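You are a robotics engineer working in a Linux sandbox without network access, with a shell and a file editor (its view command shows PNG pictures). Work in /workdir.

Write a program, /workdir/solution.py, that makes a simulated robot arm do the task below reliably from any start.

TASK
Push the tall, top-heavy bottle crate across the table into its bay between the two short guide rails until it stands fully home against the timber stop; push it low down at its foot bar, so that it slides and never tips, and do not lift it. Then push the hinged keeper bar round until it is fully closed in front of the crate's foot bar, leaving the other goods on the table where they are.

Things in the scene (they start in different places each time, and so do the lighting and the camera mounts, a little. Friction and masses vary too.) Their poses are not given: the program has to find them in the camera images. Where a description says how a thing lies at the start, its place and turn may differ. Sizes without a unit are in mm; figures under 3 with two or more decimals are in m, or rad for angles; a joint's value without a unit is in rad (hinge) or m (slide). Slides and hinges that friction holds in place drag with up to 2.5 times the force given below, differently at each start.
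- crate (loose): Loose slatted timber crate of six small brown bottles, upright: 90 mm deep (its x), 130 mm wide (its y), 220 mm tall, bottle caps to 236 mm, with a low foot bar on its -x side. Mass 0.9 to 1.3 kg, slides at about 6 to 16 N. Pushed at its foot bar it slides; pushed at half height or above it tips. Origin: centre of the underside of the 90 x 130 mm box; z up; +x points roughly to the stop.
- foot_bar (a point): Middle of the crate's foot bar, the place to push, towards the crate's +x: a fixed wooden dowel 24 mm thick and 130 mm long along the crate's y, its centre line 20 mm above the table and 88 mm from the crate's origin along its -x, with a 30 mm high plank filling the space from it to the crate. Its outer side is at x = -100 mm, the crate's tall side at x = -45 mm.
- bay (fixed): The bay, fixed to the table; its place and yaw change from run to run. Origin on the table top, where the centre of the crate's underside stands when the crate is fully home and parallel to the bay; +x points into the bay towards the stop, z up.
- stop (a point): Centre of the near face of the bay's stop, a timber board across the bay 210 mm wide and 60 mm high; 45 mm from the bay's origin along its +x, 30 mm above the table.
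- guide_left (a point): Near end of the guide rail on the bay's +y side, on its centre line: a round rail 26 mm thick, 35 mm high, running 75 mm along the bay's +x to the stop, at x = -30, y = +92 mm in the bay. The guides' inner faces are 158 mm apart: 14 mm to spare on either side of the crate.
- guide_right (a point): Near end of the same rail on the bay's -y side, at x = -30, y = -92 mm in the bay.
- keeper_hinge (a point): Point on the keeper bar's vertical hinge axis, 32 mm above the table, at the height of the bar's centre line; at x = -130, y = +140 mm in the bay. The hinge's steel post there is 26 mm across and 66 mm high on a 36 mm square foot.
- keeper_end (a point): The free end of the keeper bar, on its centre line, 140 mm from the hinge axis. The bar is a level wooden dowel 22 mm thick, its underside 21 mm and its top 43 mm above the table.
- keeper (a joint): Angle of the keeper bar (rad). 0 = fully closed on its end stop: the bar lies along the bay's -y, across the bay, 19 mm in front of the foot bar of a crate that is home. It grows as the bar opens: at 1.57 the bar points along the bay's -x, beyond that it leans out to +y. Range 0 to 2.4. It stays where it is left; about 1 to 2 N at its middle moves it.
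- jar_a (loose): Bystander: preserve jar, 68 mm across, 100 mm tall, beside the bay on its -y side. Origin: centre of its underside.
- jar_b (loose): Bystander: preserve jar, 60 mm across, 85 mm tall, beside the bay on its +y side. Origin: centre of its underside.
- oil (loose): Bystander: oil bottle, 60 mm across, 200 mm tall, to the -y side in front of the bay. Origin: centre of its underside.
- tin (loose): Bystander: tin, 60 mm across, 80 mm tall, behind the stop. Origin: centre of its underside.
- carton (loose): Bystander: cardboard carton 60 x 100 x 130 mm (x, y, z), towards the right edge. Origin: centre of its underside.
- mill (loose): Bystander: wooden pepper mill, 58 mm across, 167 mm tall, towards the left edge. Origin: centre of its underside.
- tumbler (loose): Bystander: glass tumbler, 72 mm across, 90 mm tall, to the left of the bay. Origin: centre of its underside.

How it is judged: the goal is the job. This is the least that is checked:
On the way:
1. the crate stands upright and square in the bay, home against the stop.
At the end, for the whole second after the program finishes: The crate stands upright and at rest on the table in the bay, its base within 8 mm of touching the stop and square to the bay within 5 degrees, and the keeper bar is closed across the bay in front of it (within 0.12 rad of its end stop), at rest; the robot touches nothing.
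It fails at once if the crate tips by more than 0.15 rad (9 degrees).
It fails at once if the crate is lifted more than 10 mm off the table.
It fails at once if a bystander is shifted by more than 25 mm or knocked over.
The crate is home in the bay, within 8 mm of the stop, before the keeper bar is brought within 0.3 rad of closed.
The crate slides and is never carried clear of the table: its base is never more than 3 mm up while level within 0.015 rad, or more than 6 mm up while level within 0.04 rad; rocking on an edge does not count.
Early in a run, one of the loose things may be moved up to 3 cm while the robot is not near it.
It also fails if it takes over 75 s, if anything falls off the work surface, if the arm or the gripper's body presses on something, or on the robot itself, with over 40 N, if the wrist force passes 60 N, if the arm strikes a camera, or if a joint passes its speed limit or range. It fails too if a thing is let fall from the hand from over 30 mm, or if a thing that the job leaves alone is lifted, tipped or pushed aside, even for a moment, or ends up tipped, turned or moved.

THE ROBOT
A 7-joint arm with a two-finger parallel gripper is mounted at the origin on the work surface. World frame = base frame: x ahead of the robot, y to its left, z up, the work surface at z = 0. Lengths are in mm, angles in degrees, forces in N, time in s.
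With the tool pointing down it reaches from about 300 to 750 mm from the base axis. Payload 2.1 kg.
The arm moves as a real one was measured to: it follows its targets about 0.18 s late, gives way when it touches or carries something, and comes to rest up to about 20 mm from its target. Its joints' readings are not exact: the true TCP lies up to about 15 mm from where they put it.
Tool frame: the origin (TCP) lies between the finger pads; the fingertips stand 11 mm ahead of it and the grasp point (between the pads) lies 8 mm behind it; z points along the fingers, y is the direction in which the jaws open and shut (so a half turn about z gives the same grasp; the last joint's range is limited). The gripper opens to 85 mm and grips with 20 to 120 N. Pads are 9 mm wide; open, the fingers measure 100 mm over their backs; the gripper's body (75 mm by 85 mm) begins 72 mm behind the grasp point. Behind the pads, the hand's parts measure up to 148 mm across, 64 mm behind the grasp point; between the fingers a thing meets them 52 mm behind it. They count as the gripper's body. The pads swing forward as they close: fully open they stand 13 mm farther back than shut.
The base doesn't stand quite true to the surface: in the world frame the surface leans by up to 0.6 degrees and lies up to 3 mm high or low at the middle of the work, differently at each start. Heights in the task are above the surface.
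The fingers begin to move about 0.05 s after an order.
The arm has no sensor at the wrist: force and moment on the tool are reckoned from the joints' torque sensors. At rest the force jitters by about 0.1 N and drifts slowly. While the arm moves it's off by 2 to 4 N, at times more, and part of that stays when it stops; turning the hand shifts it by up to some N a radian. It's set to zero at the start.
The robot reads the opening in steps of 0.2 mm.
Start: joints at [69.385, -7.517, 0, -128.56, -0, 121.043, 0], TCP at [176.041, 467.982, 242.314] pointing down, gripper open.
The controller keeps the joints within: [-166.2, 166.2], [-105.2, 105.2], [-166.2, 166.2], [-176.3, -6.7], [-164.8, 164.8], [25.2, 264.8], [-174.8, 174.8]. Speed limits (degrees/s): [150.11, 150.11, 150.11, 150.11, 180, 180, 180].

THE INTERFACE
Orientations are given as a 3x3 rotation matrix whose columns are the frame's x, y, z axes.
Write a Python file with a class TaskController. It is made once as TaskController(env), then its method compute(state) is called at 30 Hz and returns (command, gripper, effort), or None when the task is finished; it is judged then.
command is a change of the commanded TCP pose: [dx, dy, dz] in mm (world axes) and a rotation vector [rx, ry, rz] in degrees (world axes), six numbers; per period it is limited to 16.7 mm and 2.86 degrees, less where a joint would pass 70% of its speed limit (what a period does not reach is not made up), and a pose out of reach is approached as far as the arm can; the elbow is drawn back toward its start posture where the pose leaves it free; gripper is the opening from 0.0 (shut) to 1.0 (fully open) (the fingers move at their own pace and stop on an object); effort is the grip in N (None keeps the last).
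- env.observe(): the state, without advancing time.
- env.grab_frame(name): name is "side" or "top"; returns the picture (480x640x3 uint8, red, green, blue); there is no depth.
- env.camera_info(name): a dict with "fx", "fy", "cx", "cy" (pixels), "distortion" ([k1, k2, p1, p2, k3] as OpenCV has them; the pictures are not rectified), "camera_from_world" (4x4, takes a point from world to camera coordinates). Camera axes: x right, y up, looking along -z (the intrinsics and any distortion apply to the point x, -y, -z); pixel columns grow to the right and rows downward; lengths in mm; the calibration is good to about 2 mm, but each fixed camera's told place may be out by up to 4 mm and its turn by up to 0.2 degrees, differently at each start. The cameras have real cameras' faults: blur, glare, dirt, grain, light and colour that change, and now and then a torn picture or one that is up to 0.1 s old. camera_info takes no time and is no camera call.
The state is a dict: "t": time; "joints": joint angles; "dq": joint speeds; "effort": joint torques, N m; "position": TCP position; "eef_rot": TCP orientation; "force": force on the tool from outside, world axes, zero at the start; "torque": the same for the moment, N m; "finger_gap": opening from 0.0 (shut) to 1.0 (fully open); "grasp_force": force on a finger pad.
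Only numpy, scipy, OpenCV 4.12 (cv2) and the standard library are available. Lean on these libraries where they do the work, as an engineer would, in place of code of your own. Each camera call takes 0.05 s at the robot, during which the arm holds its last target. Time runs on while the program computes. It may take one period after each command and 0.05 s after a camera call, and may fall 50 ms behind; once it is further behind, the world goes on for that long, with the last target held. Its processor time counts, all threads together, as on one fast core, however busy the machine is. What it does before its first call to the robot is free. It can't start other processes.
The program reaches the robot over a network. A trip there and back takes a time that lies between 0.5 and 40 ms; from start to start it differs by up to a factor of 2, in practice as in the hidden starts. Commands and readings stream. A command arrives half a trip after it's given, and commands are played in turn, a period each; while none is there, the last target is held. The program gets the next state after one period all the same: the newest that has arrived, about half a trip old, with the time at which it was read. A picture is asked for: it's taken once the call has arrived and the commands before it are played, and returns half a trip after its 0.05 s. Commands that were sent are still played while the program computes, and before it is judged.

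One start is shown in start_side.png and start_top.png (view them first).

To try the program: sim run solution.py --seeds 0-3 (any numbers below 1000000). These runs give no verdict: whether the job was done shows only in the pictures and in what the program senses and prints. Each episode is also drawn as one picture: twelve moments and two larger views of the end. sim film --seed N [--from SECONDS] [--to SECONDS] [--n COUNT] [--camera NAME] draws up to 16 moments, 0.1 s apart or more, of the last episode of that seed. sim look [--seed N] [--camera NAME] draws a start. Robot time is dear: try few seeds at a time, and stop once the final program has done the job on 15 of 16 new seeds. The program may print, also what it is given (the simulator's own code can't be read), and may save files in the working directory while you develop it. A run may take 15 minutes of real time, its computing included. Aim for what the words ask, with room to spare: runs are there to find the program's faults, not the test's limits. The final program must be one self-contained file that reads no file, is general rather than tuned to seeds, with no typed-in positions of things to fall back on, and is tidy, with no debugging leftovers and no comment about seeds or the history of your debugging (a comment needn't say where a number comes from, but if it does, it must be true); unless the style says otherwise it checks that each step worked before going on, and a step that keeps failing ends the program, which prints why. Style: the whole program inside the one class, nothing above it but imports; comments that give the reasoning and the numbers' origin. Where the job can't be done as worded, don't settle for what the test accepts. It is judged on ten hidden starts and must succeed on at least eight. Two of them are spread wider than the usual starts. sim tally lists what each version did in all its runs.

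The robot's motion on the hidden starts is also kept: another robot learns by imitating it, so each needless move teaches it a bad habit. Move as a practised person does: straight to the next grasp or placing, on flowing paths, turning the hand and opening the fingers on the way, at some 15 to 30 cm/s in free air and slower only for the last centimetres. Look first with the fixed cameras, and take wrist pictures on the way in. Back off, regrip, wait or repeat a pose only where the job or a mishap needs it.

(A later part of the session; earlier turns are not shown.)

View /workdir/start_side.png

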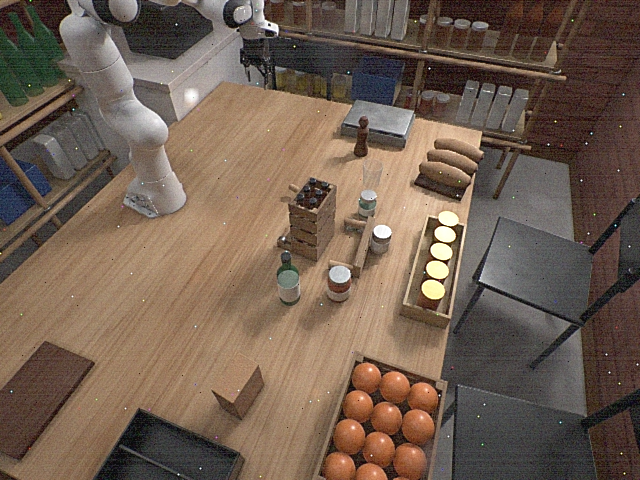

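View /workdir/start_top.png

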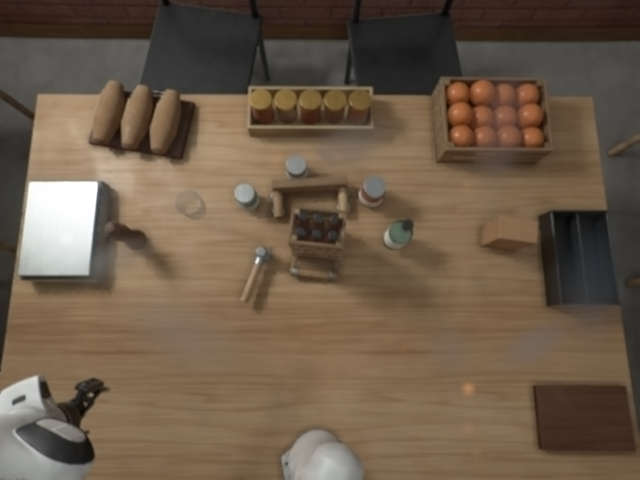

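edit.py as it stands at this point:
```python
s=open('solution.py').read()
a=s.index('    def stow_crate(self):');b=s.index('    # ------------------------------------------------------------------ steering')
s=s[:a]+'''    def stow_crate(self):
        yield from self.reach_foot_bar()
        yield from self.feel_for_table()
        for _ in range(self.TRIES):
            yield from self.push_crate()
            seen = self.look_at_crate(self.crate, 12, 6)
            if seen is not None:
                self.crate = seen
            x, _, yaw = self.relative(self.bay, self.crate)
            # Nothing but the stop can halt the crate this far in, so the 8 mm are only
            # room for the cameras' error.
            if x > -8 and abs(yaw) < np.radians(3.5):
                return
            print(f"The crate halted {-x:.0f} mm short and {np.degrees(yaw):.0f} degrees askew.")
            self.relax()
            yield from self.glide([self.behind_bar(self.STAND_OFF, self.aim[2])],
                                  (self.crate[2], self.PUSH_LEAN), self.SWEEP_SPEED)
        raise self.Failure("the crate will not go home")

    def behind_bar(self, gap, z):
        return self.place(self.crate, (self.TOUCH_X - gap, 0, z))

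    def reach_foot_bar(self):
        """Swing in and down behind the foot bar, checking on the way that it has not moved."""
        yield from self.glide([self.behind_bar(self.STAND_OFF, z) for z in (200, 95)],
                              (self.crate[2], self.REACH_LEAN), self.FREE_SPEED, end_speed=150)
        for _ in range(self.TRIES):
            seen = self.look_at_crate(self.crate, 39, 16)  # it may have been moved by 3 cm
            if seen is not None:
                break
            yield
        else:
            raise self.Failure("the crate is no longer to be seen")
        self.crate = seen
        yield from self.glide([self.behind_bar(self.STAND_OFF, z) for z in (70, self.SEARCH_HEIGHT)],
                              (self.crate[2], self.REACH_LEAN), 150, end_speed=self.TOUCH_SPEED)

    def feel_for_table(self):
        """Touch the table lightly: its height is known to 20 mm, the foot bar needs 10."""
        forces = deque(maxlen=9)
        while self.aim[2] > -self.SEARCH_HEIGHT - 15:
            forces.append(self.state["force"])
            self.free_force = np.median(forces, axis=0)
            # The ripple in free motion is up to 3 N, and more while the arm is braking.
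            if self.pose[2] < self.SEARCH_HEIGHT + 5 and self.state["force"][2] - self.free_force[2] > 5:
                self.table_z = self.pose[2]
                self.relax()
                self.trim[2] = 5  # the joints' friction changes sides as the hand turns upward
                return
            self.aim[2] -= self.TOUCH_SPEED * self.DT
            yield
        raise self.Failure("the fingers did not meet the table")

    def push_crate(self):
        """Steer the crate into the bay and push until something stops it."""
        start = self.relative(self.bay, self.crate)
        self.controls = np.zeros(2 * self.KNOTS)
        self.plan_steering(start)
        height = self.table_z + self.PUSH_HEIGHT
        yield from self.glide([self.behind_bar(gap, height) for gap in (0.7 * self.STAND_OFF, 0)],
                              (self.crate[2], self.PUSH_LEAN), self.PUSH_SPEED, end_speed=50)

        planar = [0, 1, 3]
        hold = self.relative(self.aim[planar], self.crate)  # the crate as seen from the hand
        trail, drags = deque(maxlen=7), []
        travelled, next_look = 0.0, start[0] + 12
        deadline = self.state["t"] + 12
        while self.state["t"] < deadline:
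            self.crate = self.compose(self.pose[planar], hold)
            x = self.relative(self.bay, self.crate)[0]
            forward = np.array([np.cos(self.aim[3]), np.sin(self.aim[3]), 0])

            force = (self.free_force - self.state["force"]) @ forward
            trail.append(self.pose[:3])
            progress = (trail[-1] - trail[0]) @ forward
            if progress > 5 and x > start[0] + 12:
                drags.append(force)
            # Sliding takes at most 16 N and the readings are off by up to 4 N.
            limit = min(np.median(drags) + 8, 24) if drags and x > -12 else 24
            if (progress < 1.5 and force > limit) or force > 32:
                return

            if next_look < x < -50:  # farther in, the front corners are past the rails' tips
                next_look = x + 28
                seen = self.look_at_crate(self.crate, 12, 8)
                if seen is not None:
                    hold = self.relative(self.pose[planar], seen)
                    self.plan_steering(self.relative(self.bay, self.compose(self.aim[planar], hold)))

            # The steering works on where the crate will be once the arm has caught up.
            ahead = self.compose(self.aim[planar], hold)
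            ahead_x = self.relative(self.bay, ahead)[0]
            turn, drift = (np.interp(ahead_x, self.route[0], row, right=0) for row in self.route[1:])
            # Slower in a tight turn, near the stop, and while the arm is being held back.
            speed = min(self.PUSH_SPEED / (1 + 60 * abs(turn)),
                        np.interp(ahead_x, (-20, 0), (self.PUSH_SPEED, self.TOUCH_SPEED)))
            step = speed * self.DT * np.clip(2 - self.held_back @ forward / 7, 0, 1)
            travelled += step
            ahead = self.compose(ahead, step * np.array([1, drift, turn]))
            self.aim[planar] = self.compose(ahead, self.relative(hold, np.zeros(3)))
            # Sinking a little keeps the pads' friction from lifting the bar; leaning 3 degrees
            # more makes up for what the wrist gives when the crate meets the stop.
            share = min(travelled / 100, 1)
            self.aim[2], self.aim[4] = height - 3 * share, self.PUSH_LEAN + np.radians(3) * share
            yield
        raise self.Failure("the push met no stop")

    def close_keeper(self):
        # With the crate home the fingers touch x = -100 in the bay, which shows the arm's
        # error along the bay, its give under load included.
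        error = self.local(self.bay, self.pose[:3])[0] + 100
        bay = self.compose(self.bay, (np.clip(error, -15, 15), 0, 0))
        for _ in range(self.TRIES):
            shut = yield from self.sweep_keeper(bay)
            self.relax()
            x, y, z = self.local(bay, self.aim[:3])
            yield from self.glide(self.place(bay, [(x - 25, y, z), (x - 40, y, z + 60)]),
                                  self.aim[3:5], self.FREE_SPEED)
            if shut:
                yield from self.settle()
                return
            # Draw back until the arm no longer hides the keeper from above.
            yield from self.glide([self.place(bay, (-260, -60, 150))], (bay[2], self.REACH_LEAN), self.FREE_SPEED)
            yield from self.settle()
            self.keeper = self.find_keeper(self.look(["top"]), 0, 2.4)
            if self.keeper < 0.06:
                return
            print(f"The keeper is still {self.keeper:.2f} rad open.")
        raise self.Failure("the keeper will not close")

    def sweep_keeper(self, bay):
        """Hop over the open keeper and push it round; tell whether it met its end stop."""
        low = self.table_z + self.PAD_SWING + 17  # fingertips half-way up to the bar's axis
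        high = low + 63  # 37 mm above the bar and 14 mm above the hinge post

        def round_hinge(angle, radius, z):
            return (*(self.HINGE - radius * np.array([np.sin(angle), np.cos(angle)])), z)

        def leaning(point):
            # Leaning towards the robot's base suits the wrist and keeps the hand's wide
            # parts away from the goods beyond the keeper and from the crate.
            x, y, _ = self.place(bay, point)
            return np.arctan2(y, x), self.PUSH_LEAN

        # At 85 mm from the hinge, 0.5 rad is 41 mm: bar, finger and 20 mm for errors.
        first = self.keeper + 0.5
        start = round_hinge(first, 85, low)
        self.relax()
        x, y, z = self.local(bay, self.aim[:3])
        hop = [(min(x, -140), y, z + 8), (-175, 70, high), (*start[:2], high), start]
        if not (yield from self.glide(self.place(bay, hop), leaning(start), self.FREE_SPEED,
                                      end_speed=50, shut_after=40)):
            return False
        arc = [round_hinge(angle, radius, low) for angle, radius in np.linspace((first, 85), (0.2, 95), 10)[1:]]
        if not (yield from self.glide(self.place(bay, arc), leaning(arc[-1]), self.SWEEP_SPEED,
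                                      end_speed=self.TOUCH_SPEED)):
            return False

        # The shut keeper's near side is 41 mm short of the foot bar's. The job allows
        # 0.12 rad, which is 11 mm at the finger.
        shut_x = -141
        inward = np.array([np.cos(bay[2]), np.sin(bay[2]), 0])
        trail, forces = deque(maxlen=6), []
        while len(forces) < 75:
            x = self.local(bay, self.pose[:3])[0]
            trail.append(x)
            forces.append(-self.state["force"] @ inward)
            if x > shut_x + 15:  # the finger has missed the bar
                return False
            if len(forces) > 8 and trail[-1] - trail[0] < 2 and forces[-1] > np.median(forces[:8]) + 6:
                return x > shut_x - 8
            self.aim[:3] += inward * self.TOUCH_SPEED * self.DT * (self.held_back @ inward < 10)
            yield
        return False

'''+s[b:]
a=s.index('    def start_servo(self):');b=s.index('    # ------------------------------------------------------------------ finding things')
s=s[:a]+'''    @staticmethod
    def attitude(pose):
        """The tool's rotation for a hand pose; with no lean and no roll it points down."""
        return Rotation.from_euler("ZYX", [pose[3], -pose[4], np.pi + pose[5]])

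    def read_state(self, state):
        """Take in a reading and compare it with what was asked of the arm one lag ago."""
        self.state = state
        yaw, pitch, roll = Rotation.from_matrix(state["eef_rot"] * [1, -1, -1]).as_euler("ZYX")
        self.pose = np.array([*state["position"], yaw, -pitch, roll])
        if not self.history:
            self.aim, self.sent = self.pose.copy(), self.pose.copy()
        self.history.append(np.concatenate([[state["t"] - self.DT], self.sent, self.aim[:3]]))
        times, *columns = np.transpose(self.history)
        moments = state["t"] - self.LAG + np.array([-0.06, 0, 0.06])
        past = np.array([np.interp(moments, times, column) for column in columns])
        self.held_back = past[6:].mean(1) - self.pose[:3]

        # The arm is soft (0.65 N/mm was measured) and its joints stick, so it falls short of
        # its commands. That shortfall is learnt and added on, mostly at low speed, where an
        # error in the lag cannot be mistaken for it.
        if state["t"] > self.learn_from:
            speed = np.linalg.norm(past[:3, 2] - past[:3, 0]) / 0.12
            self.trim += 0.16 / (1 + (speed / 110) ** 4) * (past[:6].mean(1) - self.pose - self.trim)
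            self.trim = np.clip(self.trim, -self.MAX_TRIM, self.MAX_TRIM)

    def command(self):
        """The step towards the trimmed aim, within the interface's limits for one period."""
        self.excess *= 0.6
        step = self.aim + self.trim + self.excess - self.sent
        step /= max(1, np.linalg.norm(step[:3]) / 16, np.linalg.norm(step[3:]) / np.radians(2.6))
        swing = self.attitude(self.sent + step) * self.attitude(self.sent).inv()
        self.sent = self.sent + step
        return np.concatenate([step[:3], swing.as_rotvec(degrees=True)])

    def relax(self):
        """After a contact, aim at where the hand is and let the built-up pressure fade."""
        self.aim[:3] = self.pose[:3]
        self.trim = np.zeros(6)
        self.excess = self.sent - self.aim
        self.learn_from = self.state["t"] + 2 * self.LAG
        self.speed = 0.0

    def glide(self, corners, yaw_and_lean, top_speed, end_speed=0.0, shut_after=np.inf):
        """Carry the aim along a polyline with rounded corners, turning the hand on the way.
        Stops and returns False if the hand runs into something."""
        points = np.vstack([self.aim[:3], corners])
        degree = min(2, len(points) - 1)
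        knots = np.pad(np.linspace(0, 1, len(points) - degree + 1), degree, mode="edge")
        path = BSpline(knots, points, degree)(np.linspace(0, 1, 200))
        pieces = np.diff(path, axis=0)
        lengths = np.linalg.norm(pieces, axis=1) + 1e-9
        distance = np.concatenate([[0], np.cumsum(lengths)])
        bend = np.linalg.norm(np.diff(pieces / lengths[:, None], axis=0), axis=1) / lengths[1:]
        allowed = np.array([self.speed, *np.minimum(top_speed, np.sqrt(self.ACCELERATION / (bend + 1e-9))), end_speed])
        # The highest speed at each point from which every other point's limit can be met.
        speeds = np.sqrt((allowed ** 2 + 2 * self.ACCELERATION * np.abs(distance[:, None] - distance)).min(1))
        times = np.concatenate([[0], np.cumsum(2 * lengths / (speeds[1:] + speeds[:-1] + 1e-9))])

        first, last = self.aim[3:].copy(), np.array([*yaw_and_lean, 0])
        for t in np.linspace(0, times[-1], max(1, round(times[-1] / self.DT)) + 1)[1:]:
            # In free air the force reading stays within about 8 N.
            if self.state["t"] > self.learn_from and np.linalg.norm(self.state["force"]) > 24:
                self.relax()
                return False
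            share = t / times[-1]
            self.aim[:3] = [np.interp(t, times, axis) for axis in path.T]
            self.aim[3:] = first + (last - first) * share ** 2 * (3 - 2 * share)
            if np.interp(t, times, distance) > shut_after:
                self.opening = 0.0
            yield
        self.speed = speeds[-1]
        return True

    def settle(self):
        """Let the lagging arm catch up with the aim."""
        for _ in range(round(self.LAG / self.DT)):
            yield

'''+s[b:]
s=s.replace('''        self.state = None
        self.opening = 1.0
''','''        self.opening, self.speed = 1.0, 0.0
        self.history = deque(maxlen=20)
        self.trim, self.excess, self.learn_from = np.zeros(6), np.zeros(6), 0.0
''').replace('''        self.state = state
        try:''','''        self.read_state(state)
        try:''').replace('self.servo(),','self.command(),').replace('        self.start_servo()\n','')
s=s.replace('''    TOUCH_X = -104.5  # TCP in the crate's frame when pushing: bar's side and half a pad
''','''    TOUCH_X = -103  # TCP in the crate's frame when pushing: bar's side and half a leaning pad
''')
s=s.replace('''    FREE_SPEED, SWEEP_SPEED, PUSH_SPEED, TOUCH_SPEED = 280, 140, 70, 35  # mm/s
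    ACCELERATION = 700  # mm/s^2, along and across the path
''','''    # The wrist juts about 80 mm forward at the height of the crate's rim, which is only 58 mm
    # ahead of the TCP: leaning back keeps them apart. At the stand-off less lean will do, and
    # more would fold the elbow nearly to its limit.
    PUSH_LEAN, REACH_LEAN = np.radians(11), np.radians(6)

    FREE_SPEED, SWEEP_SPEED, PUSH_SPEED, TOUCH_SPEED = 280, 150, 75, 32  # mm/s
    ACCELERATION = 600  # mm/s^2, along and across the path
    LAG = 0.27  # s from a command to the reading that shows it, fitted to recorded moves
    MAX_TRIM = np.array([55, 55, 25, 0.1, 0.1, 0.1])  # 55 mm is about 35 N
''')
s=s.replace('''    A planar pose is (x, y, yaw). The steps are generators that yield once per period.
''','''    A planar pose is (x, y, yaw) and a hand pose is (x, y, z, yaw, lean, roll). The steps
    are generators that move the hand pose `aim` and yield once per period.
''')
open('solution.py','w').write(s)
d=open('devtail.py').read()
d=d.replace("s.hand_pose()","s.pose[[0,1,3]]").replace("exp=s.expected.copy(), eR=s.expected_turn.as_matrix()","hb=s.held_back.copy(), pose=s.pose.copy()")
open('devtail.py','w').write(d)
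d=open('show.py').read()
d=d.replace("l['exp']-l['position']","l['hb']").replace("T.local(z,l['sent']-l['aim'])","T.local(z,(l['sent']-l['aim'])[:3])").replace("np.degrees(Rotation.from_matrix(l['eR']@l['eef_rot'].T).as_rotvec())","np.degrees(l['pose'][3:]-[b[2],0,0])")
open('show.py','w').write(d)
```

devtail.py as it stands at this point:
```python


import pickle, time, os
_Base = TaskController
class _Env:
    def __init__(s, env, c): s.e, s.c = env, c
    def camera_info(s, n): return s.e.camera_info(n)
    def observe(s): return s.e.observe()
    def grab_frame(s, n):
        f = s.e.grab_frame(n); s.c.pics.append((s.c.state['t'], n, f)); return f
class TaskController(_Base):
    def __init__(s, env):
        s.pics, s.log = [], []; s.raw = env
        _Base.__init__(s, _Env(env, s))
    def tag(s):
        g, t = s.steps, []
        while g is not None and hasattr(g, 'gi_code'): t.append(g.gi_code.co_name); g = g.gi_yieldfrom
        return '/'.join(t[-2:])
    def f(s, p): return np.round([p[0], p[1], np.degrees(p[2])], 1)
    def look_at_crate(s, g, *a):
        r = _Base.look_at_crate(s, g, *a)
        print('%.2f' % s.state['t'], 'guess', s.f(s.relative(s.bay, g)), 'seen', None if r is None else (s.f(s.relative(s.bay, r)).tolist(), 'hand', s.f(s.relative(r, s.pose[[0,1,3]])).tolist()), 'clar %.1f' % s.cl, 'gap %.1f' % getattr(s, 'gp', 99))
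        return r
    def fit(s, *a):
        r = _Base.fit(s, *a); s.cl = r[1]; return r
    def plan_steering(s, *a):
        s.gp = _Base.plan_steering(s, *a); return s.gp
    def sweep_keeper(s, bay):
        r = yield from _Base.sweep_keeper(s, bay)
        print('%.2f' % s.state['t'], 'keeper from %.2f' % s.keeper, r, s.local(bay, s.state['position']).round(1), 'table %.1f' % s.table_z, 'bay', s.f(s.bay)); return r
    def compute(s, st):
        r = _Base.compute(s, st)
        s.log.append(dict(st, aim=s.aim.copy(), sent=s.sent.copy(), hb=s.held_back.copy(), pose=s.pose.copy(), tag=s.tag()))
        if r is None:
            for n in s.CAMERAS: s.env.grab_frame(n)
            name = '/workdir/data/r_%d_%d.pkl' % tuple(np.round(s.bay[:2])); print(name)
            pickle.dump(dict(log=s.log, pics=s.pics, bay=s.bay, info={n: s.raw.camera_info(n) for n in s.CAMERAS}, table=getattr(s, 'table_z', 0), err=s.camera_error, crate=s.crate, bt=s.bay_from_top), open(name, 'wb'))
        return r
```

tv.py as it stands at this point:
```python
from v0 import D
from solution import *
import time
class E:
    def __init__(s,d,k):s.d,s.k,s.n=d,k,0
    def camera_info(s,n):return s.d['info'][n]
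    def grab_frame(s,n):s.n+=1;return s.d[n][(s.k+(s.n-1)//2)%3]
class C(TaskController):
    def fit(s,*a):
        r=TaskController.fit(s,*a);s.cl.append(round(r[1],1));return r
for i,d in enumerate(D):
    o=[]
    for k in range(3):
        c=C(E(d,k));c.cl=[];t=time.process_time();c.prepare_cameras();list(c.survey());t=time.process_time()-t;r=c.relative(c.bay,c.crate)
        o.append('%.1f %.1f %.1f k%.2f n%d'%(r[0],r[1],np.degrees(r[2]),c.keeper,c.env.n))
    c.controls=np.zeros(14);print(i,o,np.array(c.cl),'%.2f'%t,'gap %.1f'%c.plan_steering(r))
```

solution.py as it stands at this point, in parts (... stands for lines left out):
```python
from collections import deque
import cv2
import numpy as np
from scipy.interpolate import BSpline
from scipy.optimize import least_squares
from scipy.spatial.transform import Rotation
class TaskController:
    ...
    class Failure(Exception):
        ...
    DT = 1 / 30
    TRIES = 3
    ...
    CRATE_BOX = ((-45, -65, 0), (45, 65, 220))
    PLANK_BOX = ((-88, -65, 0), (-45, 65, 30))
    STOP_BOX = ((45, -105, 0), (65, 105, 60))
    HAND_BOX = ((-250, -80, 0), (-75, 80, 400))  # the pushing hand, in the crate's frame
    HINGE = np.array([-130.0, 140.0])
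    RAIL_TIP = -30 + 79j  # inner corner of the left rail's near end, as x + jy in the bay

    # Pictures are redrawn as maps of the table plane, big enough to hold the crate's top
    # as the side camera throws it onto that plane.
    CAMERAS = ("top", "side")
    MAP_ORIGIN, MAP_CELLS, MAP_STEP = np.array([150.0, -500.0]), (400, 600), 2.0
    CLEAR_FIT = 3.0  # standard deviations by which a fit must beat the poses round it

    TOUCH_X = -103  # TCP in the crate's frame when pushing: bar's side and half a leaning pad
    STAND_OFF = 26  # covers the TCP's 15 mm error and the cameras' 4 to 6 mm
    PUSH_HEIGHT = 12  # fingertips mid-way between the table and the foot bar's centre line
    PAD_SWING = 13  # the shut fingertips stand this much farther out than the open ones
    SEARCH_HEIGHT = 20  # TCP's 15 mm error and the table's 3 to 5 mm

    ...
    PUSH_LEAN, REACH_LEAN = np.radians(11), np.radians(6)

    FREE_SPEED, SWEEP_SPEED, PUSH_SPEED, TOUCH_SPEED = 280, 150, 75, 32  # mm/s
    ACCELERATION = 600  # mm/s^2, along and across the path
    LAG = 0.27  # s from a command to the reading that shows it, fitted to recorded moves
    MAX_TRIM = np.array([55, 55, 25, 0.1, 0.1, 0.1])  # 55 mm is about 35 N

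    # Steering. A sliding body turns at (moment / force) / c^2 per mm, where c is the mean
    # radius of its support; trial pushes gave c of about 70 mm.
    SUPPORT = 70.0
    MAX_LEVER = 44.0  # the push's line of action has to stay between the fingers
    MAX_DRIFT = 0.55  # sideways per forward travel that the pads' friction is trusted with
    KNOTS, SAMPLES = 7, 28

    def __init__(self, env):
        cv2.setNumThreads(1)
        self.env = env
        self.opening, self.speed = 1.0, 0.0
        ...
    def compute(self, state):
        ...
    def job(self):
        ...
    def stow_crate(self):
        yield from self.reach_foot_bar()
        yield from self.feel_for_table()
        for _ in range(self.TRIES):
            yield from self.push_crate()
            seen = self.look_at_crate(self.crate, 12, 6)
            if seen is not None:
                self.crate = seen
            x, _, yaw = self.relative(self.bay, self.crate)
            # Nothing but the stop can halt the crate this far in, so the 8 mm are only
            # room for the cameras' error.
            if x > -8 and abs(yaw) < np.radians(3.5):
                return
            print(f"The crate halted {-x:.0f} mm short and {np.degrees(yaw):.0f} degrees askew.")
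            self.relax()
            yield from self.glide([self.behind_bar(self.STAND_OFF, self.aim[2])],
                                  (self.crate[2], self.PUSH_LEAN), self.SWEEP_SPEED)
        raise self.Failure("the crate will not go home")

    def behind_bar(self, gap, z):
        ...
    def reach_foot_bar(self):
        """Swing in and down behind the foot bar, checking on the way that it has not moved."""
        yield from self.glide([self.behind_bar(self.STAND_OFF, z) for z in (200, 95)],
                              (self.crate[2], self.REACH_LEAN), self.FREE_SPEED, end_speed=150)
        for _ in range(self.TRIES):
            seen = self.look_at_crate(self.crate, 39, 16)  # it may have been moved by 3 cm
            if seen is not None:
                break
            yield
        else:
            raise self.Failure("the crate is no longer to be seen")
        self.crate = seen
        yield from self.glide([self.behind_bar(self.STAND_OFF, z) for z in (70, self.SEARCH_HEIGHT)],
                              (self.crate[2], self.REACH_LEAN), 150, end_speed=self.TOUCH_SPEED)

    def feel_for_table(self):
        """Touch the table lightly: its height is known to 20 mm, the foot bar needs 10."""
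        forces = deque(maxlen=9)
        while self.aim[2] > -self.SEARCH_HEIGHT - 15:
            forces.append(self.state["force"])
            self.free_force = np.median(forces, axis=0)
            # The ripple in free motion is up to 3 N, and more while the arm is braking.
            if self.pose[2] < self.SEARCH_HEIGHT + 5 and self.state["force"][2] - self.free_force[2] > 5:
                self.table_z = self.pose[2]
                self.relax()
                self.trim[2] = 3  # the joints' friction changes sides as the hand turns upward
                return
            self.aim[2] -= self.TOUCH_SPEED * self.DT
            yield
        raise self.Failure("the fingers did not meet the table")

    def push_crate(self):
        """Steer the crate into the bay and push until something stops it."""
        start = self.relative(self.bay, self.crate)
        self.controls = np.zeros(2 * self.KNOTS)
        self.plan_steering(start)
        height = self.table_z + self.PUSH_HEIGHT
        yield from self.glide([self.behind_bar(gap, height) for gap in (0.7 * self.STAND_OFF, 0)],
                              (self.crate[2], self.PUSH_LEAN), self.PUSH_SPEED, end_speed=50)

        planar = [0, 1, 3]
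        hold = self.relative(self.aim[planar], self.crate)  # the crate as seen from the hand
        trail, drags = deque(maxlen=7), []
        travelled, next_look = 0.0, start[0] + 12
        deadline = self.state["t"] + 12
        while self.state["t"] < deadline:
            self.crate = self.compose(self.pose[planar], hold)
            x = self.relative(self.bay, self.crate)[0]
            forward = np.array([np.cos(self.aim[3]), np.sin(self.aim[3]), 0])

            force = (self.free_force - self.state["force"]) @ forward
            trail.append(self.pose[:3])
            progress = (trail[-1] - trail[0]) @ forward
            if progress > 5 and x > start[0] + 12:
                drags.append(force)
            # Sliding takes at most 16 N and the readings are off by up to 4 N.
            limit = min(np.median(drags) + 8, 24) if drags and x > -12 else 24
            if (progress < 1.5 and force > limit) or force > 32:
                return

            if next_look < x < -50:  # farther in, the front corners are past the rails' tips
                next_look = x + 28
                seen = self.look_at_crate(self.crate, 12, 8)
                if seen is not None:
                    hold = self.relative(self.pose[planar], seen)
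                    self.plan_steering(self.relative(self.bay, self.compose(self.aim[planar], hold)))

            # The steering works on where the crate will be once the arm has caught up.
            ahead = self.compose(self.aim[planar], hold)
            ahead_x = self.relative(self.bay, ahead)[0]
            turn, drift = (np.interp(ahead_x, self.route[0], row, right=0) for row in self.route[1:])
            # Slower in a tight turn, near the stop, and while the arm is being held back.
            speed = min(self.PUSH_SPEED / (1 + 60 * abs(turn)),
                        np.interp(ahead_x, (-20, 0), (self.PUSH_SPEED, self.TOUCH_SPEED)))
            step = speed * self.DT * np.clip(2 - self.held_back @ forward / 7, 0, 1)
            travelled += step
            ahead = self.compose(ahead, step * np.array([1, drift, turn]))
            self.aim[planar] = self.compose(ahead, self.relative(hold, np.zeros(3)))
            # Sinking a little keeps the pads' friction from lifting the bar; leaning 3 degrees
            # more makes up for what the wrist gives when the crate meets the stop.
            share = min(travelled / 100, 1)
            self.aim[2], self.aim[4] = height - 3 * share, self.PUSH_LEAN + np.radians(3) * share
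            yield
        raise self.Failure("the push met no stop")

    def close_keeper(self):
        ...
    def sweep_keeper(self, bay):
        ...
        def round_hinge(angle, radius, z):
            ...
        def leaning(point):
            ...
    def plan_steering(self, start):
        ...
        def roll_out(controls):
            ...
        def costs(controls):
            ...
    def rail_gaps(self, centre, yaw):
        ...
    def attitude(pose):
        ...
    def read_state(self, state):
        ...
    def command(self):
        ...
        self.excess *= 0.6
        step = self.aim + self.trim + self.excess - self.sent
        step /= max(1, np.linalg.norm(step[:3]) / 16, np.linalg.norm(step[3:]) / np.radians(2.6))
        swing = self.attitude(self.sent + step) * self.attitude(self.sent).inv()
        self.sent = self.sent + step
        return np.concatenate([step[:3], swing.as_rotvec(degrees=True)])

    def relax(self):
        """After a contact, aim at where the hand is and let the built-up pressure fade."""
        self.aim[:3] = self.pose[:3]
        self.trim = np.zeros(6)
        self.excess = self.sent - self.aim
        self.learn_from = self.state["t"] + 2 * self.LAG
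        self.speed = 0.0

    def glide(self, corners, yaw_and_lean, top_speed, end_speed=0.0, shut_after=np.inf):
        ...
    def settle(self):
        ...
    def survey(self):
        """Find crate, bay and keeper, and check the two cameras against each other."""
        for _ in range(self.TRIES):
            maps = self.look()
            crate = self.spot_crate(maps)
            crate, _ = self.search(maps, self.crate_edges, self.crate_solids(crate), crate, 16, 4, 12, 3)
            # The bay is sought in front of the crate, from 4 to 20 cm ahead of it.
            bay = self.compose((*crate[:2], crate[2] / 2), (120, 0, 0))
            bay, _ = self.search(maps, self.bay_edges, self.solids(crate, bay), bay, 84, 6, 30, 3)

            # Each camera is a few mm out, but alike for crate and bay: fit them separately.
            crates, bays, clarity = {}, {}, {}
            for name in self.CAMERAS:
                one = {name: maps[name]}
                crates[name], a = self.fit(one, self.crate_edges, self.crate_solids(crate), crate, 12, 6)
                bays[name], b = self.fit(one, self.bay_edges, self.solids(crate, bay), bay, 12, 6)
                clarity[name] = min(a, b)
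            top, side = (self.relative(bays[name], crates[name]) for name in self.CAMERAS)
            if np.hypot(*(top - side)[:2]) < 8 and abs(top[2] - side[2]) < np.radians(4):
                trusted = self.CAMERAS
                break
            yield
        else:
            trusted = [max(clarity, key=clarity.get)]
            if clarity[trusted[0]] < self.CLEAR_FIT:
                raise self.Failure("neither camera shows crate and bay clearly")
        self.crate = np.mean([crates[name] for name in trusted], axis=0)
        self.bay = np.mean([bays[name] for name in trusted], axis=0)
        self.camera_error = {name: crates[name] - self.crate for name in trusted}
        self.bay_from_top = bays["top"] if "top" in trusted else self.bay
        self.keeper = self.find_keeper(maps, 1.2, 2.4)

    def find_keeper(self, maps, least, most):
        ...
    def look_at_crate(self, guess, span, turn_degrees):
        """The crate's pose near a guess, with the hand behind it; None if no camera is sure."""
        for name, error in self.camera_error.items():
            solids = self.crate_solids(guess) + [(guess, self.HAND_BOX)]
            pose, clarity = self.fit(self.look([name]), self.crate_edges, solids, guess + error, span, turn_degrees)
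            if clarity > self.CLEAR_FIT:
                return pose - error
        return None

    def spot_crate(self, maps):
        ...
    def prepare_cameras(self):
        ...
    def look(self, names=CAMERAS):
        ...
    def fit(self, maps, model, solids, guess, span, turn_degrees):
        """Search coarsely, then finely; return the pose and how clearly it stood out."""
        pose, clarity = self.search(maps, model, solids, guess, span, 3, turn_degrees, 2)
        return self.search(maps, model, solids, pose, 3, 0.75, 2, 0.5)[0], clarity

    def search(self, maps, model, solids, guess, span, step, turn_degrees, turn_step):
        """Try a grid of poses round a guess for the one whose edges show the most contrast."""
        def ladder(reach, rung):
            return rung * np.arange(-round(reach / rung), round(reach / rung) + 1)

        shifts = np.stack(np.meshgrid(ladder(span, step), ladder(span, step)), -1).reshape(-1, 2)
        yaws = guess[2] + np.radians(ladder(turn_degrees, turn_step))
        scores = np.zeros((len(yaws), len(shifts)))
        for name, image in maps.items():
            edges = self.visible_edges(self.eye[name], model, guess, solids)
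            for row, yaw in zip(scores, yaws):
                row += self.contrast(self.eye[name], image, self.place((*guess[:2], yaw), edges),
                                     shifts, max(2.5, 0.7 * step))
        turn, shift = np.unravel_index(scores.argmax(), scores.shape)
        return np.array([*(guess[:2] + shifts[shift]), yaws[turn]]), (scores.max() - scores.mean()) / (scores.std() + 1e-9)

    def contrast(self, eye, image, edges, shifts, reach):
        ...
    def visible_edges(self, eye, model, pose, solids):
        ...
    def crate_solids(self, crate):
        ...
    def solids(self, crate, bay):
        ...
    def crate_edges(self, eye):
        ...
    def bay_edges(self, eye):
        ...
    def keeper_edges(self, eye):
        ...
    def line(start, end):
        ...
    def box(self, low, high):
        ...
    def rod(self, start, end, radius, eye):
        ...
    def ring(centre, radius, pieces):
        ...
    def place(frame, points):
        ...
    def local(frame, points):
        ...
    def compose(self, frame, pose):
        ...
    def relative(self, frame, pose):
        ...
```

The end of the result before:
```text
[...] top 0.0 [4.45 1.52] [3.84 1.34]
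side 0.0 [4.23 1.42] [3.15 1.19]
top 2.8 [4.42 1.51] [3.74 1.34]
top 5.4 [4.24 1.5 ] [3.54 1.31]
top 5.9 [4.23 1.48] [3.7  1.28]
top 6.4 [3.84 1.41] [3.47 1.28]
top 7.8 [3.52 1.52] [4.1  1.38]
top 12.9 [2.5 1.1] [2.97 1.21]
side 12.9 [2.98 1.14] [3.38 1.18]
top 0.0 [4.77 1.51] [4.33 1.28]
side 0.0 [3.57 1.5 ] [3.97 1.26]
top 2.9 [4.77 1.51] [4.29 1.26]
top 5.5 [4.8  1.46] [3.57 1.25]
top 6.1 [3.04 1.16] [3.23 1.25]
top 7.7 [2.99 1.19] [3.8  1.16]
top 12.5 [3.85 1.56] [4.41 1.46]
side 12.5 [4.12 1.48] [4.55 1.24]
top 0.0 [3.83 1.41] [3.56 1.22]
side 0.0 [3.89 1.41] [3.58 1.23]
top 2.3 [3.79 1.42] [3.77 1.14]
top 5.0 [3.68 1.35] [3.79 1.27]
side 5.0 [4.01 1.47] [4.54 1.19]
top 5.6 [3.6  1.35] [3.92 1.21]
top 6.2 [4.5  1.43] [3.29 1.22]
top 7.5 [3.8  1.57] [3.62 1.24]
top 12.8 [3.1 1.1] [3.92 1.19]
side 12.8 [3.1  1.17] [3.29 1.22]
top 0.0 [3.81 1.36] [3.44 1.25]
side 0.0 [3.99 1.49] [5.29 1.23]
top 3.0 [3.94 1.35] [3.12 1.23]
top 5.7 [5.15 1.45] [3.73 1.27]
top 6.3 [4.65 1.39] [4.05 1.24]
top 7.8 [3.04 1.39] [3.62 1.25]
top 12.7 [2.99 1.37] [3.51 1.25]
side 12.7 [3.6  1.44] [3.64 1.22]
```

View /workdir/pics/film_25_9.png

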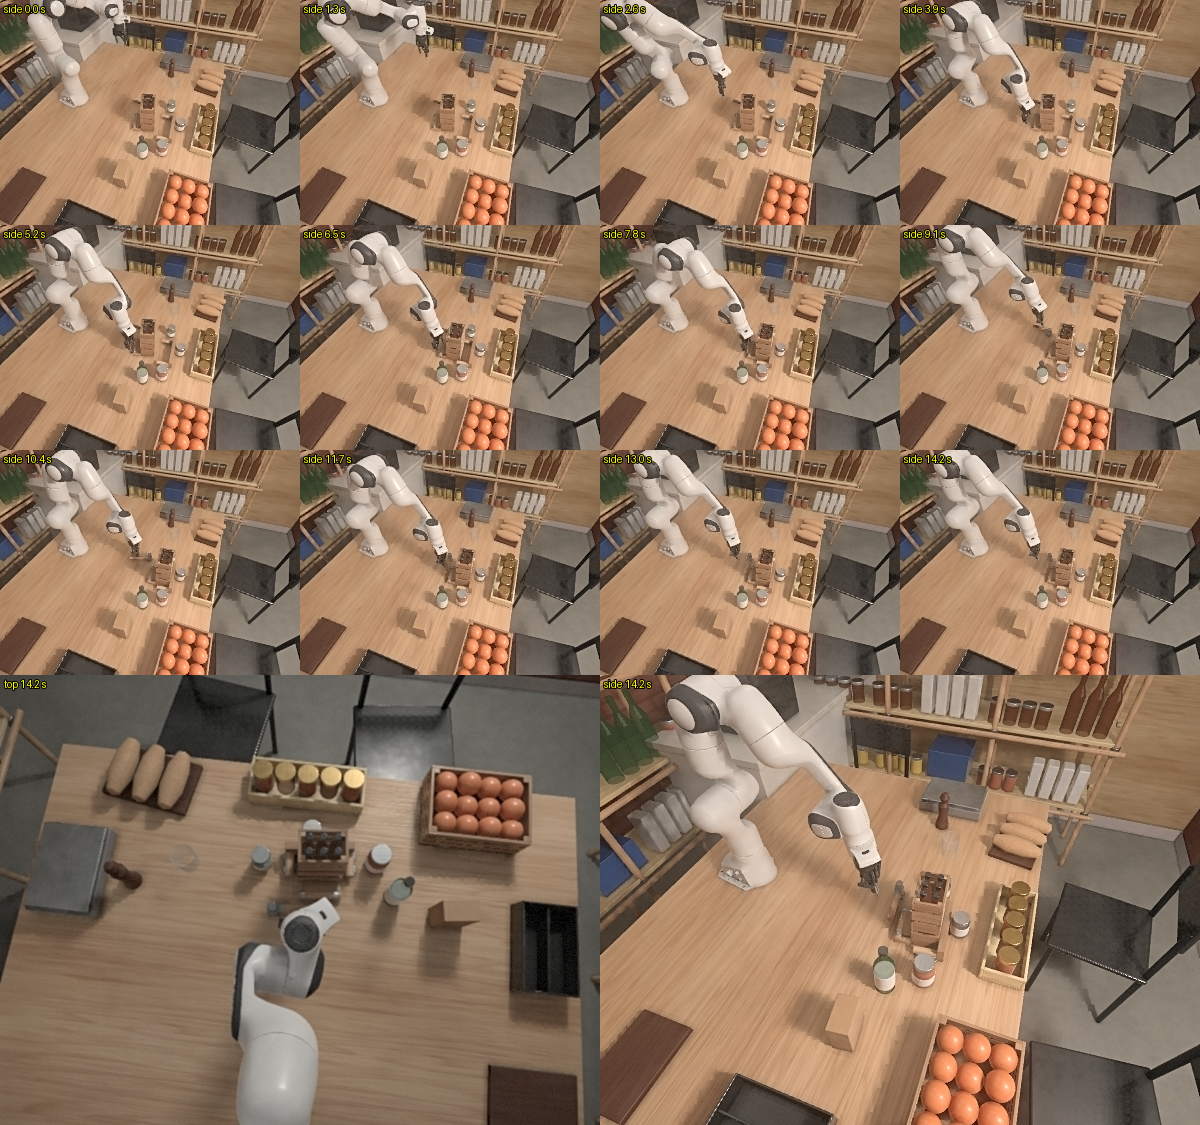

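```bash
cd /workdir; python3 - <<'E'
s=open('solution.py').read()
def rep(a,b):
    global s
    assert s.count(a)==1,(a,s.count(a)); s=s.replace(a,b)
rep("    CLEAR_FIT = 3.0  # standard deviations by which a fit must beat the poses round it\n",
    "    CLEAR_FIT = 0.15  # least share by which a fit's contrast must exceed that 1 cm away\n")
rep("trial pushes gave c of about 70 mm.\n    SUPPORT = 70.0","the tightest trial pushes gave 47 to 60 mm.\n    SUPPORT = 60.0")
rep("MAX_DRIFT = 0.55","MAX_DRIFT = 0.45")
rep('''        pose, clarity = self.search(maps, model, solids, guess, span, 3, turn_degrees, 2)
        return self.search(maps, model, solids, pose, 3, 0.75, 2, 0.5)[0], clarity
''','''        pose, _ = self.search(maps, model, solids, guess, span, 3, turn_degrees, 2)
        pose, scores = self.search(maps, model, solids, pose, 3, 0.75, 2, 0.5)
        _, around = self.search(maps, model, solids, pose, 12, 3, 0, 1)
        return pose, scores.max() / (around.mean() + 1e-9) - 1
''')
rep("yaws[turn]]), (scores.max() - scores.mean()) / (scores.std() + 1e-9)","yaws[turn]]), scores")
rep('''"""Try a grid of poses round a guess for the one whose edges show the most contrast."""''','''"""Score a grid of poses round a guess by edge contrast; return the best and all scores."""''')
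rep('''            crates, bays, clarity = {}, {}, {}
''','''            crates, bays, self.clarity = {}, {}, {}
''')
rep('''                clarity[name] = min(a, b)
''','''                self.clarity[name] = min(a, b)
''')
rep('''            trusted = [max(clarity, key=clarity.get)]
            if clarity[trusted[0]] < self.CLEAR_FIT:''','''            trusted = [max(self.clarity, key=self.clarity.get)]
            if self.clarity[trusted[0]] < self.CLEAR_FIT:''')
rep('''            if clarity > self.CLEAR_FIT:
''','''            # A torn or blocked picture fits much worse than that camera's first one did.
            if clarity > max(self.CLEAR_FIT, 0.65 * self.clarity[name]):
''')
rep('''                self.relax()
                self.trim[2] = 3  # the joints' friction changes sides as the hand turns upward
''','''                # The joints' friction changes sides as the hand turns upward.
                self.relax(trim=[*self.trim[:2], 3, 0, 0, 0])
''')
rep('''    def relax(self):''','''    def relax(self, trim=(0, 0, 0, 0, 0, 0)):''')
rep('''        self.trim = np.zeros(6)
        self.excess = self.sent - self.aim
''','''        self.trim = np.array(trim, float)
        self.excess = self.sent - self.aim - self.trim
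''')
rep('''            trail.append(self.pose[:3])
            progress = (trail[-1] - trail[0]) @ forward
''','''            trail.append(self.pose)
            progress = (trail[-1] - trail[0])[:3] @ forward
''')
rep('''            if next_look < x < -50:  # farther in, the front corners are past the rails' tips
                next_look = x + 28
                seen = self.look_at_crate(self.crate, 12, 8)
                if seen is not None:
                    hold = self.relative(self.pose[planar], seen)
''','''            # Farther in than -50 mm, the front corners are well past the rails' tips.
            if next_look < x < -50 and len(trail) > 1:
                next_look = x + 28
                seen = self.look_at_crate(self.crate, 15, 8)
                if seen is not None:
                    # The picture is taken about one and a half periods after the last reading.
                    hand = trail[-1] + 1.5 * (trail[-1] - trail[-2])
                    hold = self.relative(hand[planar], seen)
''')
rep('''        for _ in range(self.TRIES):
            seen = self.look_at_crate(self.crate, 39, 16)  # it may have been moved by 3 cm
            if seen is not None:
                break
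            yield
        else:
            raise self.Failure("the crate is no longer to be seen")
        self.crate = seen
''','''        yield from self.find_crate_again()
''')
rep('''    def feel_for_table(self):''','''    def find_crate_again(self):
        for _ in range(self.TRIES):
            seen = self.look_at_crate(self.crate, 39, 14)  # it may have been moved by 3 cm
            if seen is not None:
                self.crate = seen
                return
            yield
        raise self.Failure("the crate is no longer to be seen")

    def feel_for_table(self):''')
rep('''        yield from self.feel_for_table()
        for _ in range(self.TRIES):
            yield from self.push_crate()
            seen = self.look_at_crate(self.crate, 12, 6)
            if seen is not None:
                self.crate = seen
''','''        yield from self.feel_for_table()
        yield from self.find_crate_again()
        for _ in range(self.TRIES):
            yield from self.push_crate()
            yield from self.find_crate_again()
''')
rep('''3, 0, 0, 0])
                return''','''3, 0, 0, 0])
                yield
                return''')
open('solution.py','w').write(s)
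d=open('devtail.py').read().replace("'clar %.1f' % s.cl","'clar %.2f/%.2f' % (s.cl, s.clarity['top'])")
open('devtail.py','w').write(d)
E
sed -i 's/round(r\[1\],1)/round(r[1],2)/' tv.py; OMP_NUM_THREADS=1 python3 tv.py | cut -c1-200; sed -i 's/C2=5000/C2=3600/;s/\*\.55/*.45/;s/-42\*/-44*/' pl.py; OMP_NUM_THREADS=1 python3 pl.py | tail -3; rm data/r_*; cat solution.py devtail.py > dev.py; sim run dev.py --seeds 9,20,21,22
```

```text
0 ['-125.3 -2.6 -2.8 k2.10 n2', '-125.3 -2.6 -2.8 k2.10 n2', '-125.3 -2.6 -2.8 k2.10 n2'] [0.48 0.41 0.2  0.4 ] 0.22 gap 12.7
1 ['-106.7 15.9 4.5 k2.13 n2', '-106.7 15.9 4.5 k2.13 n2', '-106.7 15.9 4.5 k2.13 n2'] [0.66 0.72 0.67 0.58] 0.19 gap 7.1
2 ['-116.3 6.4 -10.2 k1.97 n2', '-116.7 6.7 -10.2 k1.97 n2', '-116.1 7.2 -10.0 k1.99 n2'] [0.48 0.5  0.54 0.32] 0.20 gap 12.7
3 ['-137.7 -4.4 -7.8 k2.15 n2', '-138.1 -4.4 -7.8 k2.18 n2', '-138.1 -4.4 -7.8 k2.18 n2'] [0.37 0.73 0.53 0.4 ] 0.19 gap 12.2
4 ['-115.7 -4.6 -7.2 k2.10 n2', '-115.4 -3.7 -7.5 k2.11 n2', '-115.3 -4.6 -7.2 k2.11 n2'] [0.42 0.6  0.63 0.44] 0.20 gap 11.7
5 ['-138.9 -5.0 -10.8 k1.92 n2', '-138.8 -6.0 -10.5 k1.92 n2', '-138.8 -6.0 -10.5 k1.92 n2'] [0.49 0.56 0.44 0.41] 0.20 gap 11.8
6 ['-101.0 5.3 -4.8 k2.13 n2', '-100.7 5.3 -4.8 k2.13 n2', '-101.1 5.6 -4.8 k2.13 n2'] [0.26 0.48 0.57 0.5 ] 0.19 gap 13.2
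7 ['-104.8 -5.6 -2.8 k1.89 n2', '-104.8 -5.6 -2.8 k1.90 n2', '-104.8 -5.6 -2.8 k1.90 n2'] [0.45 0.52 0.36 0.73] 0.20 gap 11.6
8 ['-110.0 16.3 9.2 k1.87 n2', '-110.7 16.4 9.2 k1.83 n2', '-110.3 16.8 8.8 k1.87 n2'] [0.22 0.41 0.33 0.69] 0.20 gap 5.5
9 ['-128.8 12.2 7.5 k2.08 n2', '-129.5 12.4 7.5 k2.08 n2', '-129.2 12.1 7.5 k2.08 n2'] [0.26 0.55 0.37 0.42] 0.21 gap 11.6
10 ['-134.3 16.7 -8.5 k2.31 n2', '-134.6 16.3 -8.5 k2.29 n2', '-134.2 16.3 -8.2 k2.29 n2'] [0.4  0.45 0.5  0.47] 0.20 gap 12.9
11 ['-118.4 -14.4 8.0 k2.10 n2', '-118.8 -14.3 7.8 k2.10 n2', '-118.8 -14.3 7.8 k2.10 n2'] [0.5  0.54 0.52 0.32] 0.23 gap 12.7
12 ['-127.1 -11.1 -9.2 k2.22 n2', '-127.5 -11.1 -8.5 k2.22 n2', '-127.2 -10.9 -8.2 k2.22 n2'] [0.31 0.32 0.25 0.48] 0.26 gap 11.5
13 ['-137.3 17.3 -11.8 k2.22 n2', '-136.8 17.6 -11.5 k2.24 n2', '-136.5 17.0 -11.8 k2.22 n2'] [0.6  0.52 0.5  0.57] 0.28 gap 13.0
14 ['-117.7 -17.4 -4.2 k2.04 n2', '-117.7 -17.4 -4.2 k2.04 n2', '-117.7 -17.4 -4.2 k2.04 n2'] [0.47 0.41 0.27 0.36] 0.26 gap 10.0
15 ['-115.7 3.4 4.5 k2.03 n2', '-115.7 3.4 4.8 k2.03 n2', '-115.7 3.4 4.8 k2.03 n2'] [0.36 0.44 0.58 0.61] 0.25 gap 12.2
1 0 [ 2.86  7.86  9.86 11.26 12.21] 0.005
1.4 0 [-9.31 -0.63  5.09  9.9  11.82] 0.075
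1 1 [-12.14  -5.59   1.28   9.12  11.83] 0.1
seed 9: ran (14.35 s, 0.14 s of it while the program computed)
  peaks (forces smoothed over 0.04 s; joint_speed as a share of its limit): {'wrist_N': 19.81, 'joint_speed': 0.3}
  printed:
    2.98 guess [-110.    16.3    9.2] seen ([-110.0, 16.3, 8.8], 'hand', [-141.4, 23.0, 1.3]) clar 0.34/0.35 gap 99.0
    4.53 guess [-110.    16.3    8.8] seen ([-110.0, 16.3, 8.8], 'hand', [-128.4, -0.5, -0.1]) clar 0.36/0.35 gap 99.0
    5.59 guess [-97.8  19.5  -0.2] seen ([-100.4, 16.8, -1.2], 'hand', [-100.5, 1.0, 1.0]) clar 0.41/0.35 gap 5.8
    6.42 guess [-67.3   8.1 -10. ] seen ([-63.0, 6.1, -11.5], 'hand', [-102.4, 4.4, 1.1]) clar 0.39/0.35 gap 10.5
    7.92 guess [-1.3 -1.4  1.5] seen ([0.3, -0.1, 0.5], 'hand', [-99.8, 0.3, 2.1]) clar 0.41/0.35 gap 10.2
    11.88 keeper from 1.87 True [-144.    46.    34.9] table 2.7 bay [695.7 -44.2   6.2]
    The crate is home and the keeper is closed.
    /workdir/data/r_696_-44.pkl
seed 20: ran (14.2 s, 0.17 s of it while the program computed)
  peaks (forces smoothed over 0.04 s; joint_speed as a share of its limit): {'wrist_N': 22.8, 'joint_speed': 0.36}
  printed:
    2.71 guess [-125.2  -16.2   11.3] seen ([-125.2, -16.2, 10.8], 'hand', [-140.3, 20.5, 1.3]) clar 0.32/0.29 gap 99.0
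    4.26 guess [-125.2  -16.2   10.8] seen ([-125.2, -16.2, 11.3], 'hand', [-128.7, 0.2, -0.7]) clar 0.36/0.29 gap 99.0
    5.41 guess [-112.7  -11.3   11.1] seen ([-116.5, -12.8, 10.1], 'hand', [-99.0, -1.0, 1.0]) clar 0.37/0.29 gap 12.9
    5.92 guess [-83.7  -7.4   8.7] seen ([-78.4, -6.7, 8.2], 'hand', [-101.6, -1.8, 1.6]) clar 0.39/0.29 gap 12.1
    6.38 guess [-55.3  -4.4   5.6] seen ([-52.3, -4.4, 6.1], 'hand', [-100.5, -0.4, 0.9]) clar 0.41/0.29 gap 12.9
    7.58 guess [-2.6  0.6  0.1] seen ([-1.1, -0.2, -0.4], 'hand', [-99.1, 0.8, 0.9]) clar 0.58/0.29 gap 12.4
    11.77 keeper from 2.13 True [-143.5   44.2   34. ] table 2.2 bay [656.8   2.2   0.8]
    The crate is home and the keeper is closed.
    /workdir/data/r_657_2.pkl
seed 21: ran (14.39 s, 0.27 s of it while the program computed)
  peaks (forces smoothed over 0.04 s; joint_speed as a share of its limit): {'wrist_N': 20.32, 'joint_speed': 0.26}
  printed:
    2.64 guess [-114.9   20.6   -9.5] seen ([-115.0, 21.3, -9.5], 'hand', [-150.0, 8.3, 3.2]) clar 0.40/0.41 gap 99.0
    4.17 guess [-115.    21.3   -9.5] seen ([-115.0, 21.3, -9.5], 'hand', [-128.1, 0.1, -0.2]) clar 0.40/0.41 gap 99.0
    5.34 guess [-101.8   20.8  -13.8] seen ([-102.9, 18.3, -15.8], 'hand', [-102.5, -0.9, 2.0]) clar 0.34/0.41 gap 11.7
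    5.89 guess [-72.6   6.2 -12.1] seen ([-68.8, 6.0, -10.6], 'hand', [-103.2, 2.3, 0.1]) clar 0.47/0.41 gap 11.8
    7.57 guess [-0.6 -1.7  0.1] seen ([0.6, -0.0, -0.4], 'hand', [-101.2, -3.5, 1.6]) clar 0.49/0.41 gap 11.8
    11.95 keeper from 2.27 True [-144.1   43.7   36.8] table 4.8 bay [667.3 -68.4  -9. ]
    The crate is home and the keeper is closed.
    /workdir/data/r_667_-68.pkl
seed 22: ran (14.07 s, 0.23 s of it while the program computed)
  peaks (forces smoothed over 0.04 s; joint_speed as a share of its limit): {'wrist_N': 20.75, 'joint_speed': 0.31}
  printed:
    2.77 guess [-121.5   19.1    8. ] seen ([-121.5, 19.1, 7.5], 'hand', [-141.4, 18.0, 1.3]) clar 0.43/0.47 gap 99.0
    4.36 guess [-121.5   19.1    7.5] seen ([-121.5, 19.1, 8.0], 'hand', [-128.5, 0.5, -0.7]) clar 0.43/0.47 gap 99.0
    5.54 guess [-108.4   23.9   -3. ] seen ([-112.4, 21.1, -4.5], 'hand', [-99.3, 0.4, 1.5]) clar 0.48/0.47 gap 8.7
    6.16 guess [-78.3  10.8 -10.4] seen ([-77.7, 7.0, -12.9], 'hand', [-99.0, 2.9, 2.7]) clar 0.35/0.47 gap 11.9
    7.74 guess [-3.8  2.8  1.9] seen ([-2.8, 7.2, 2.4], 'hand', [-95.9, -1.5, 2.2]) clar 0.46/0.47 gap 9.4
    11.62 keeper from 1.85 True [-141.3   45.5   33.7] table 1.2 bay [670.8   4.9   3.2]
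    The crate is home and the keeper is closed.
    /workdir/data/r_671_5.pkl
seed 9 drawn, picture: /workdir/pics/film_29_9.png
seed 20 drawn, picture: /workdir/pics/film_29_20.png
seed 21 drawn, picture: /workdir/pics/film_29_21.png
seed 22 drawn, picture: /workdir/pics/film_29_22.png
4 run
```

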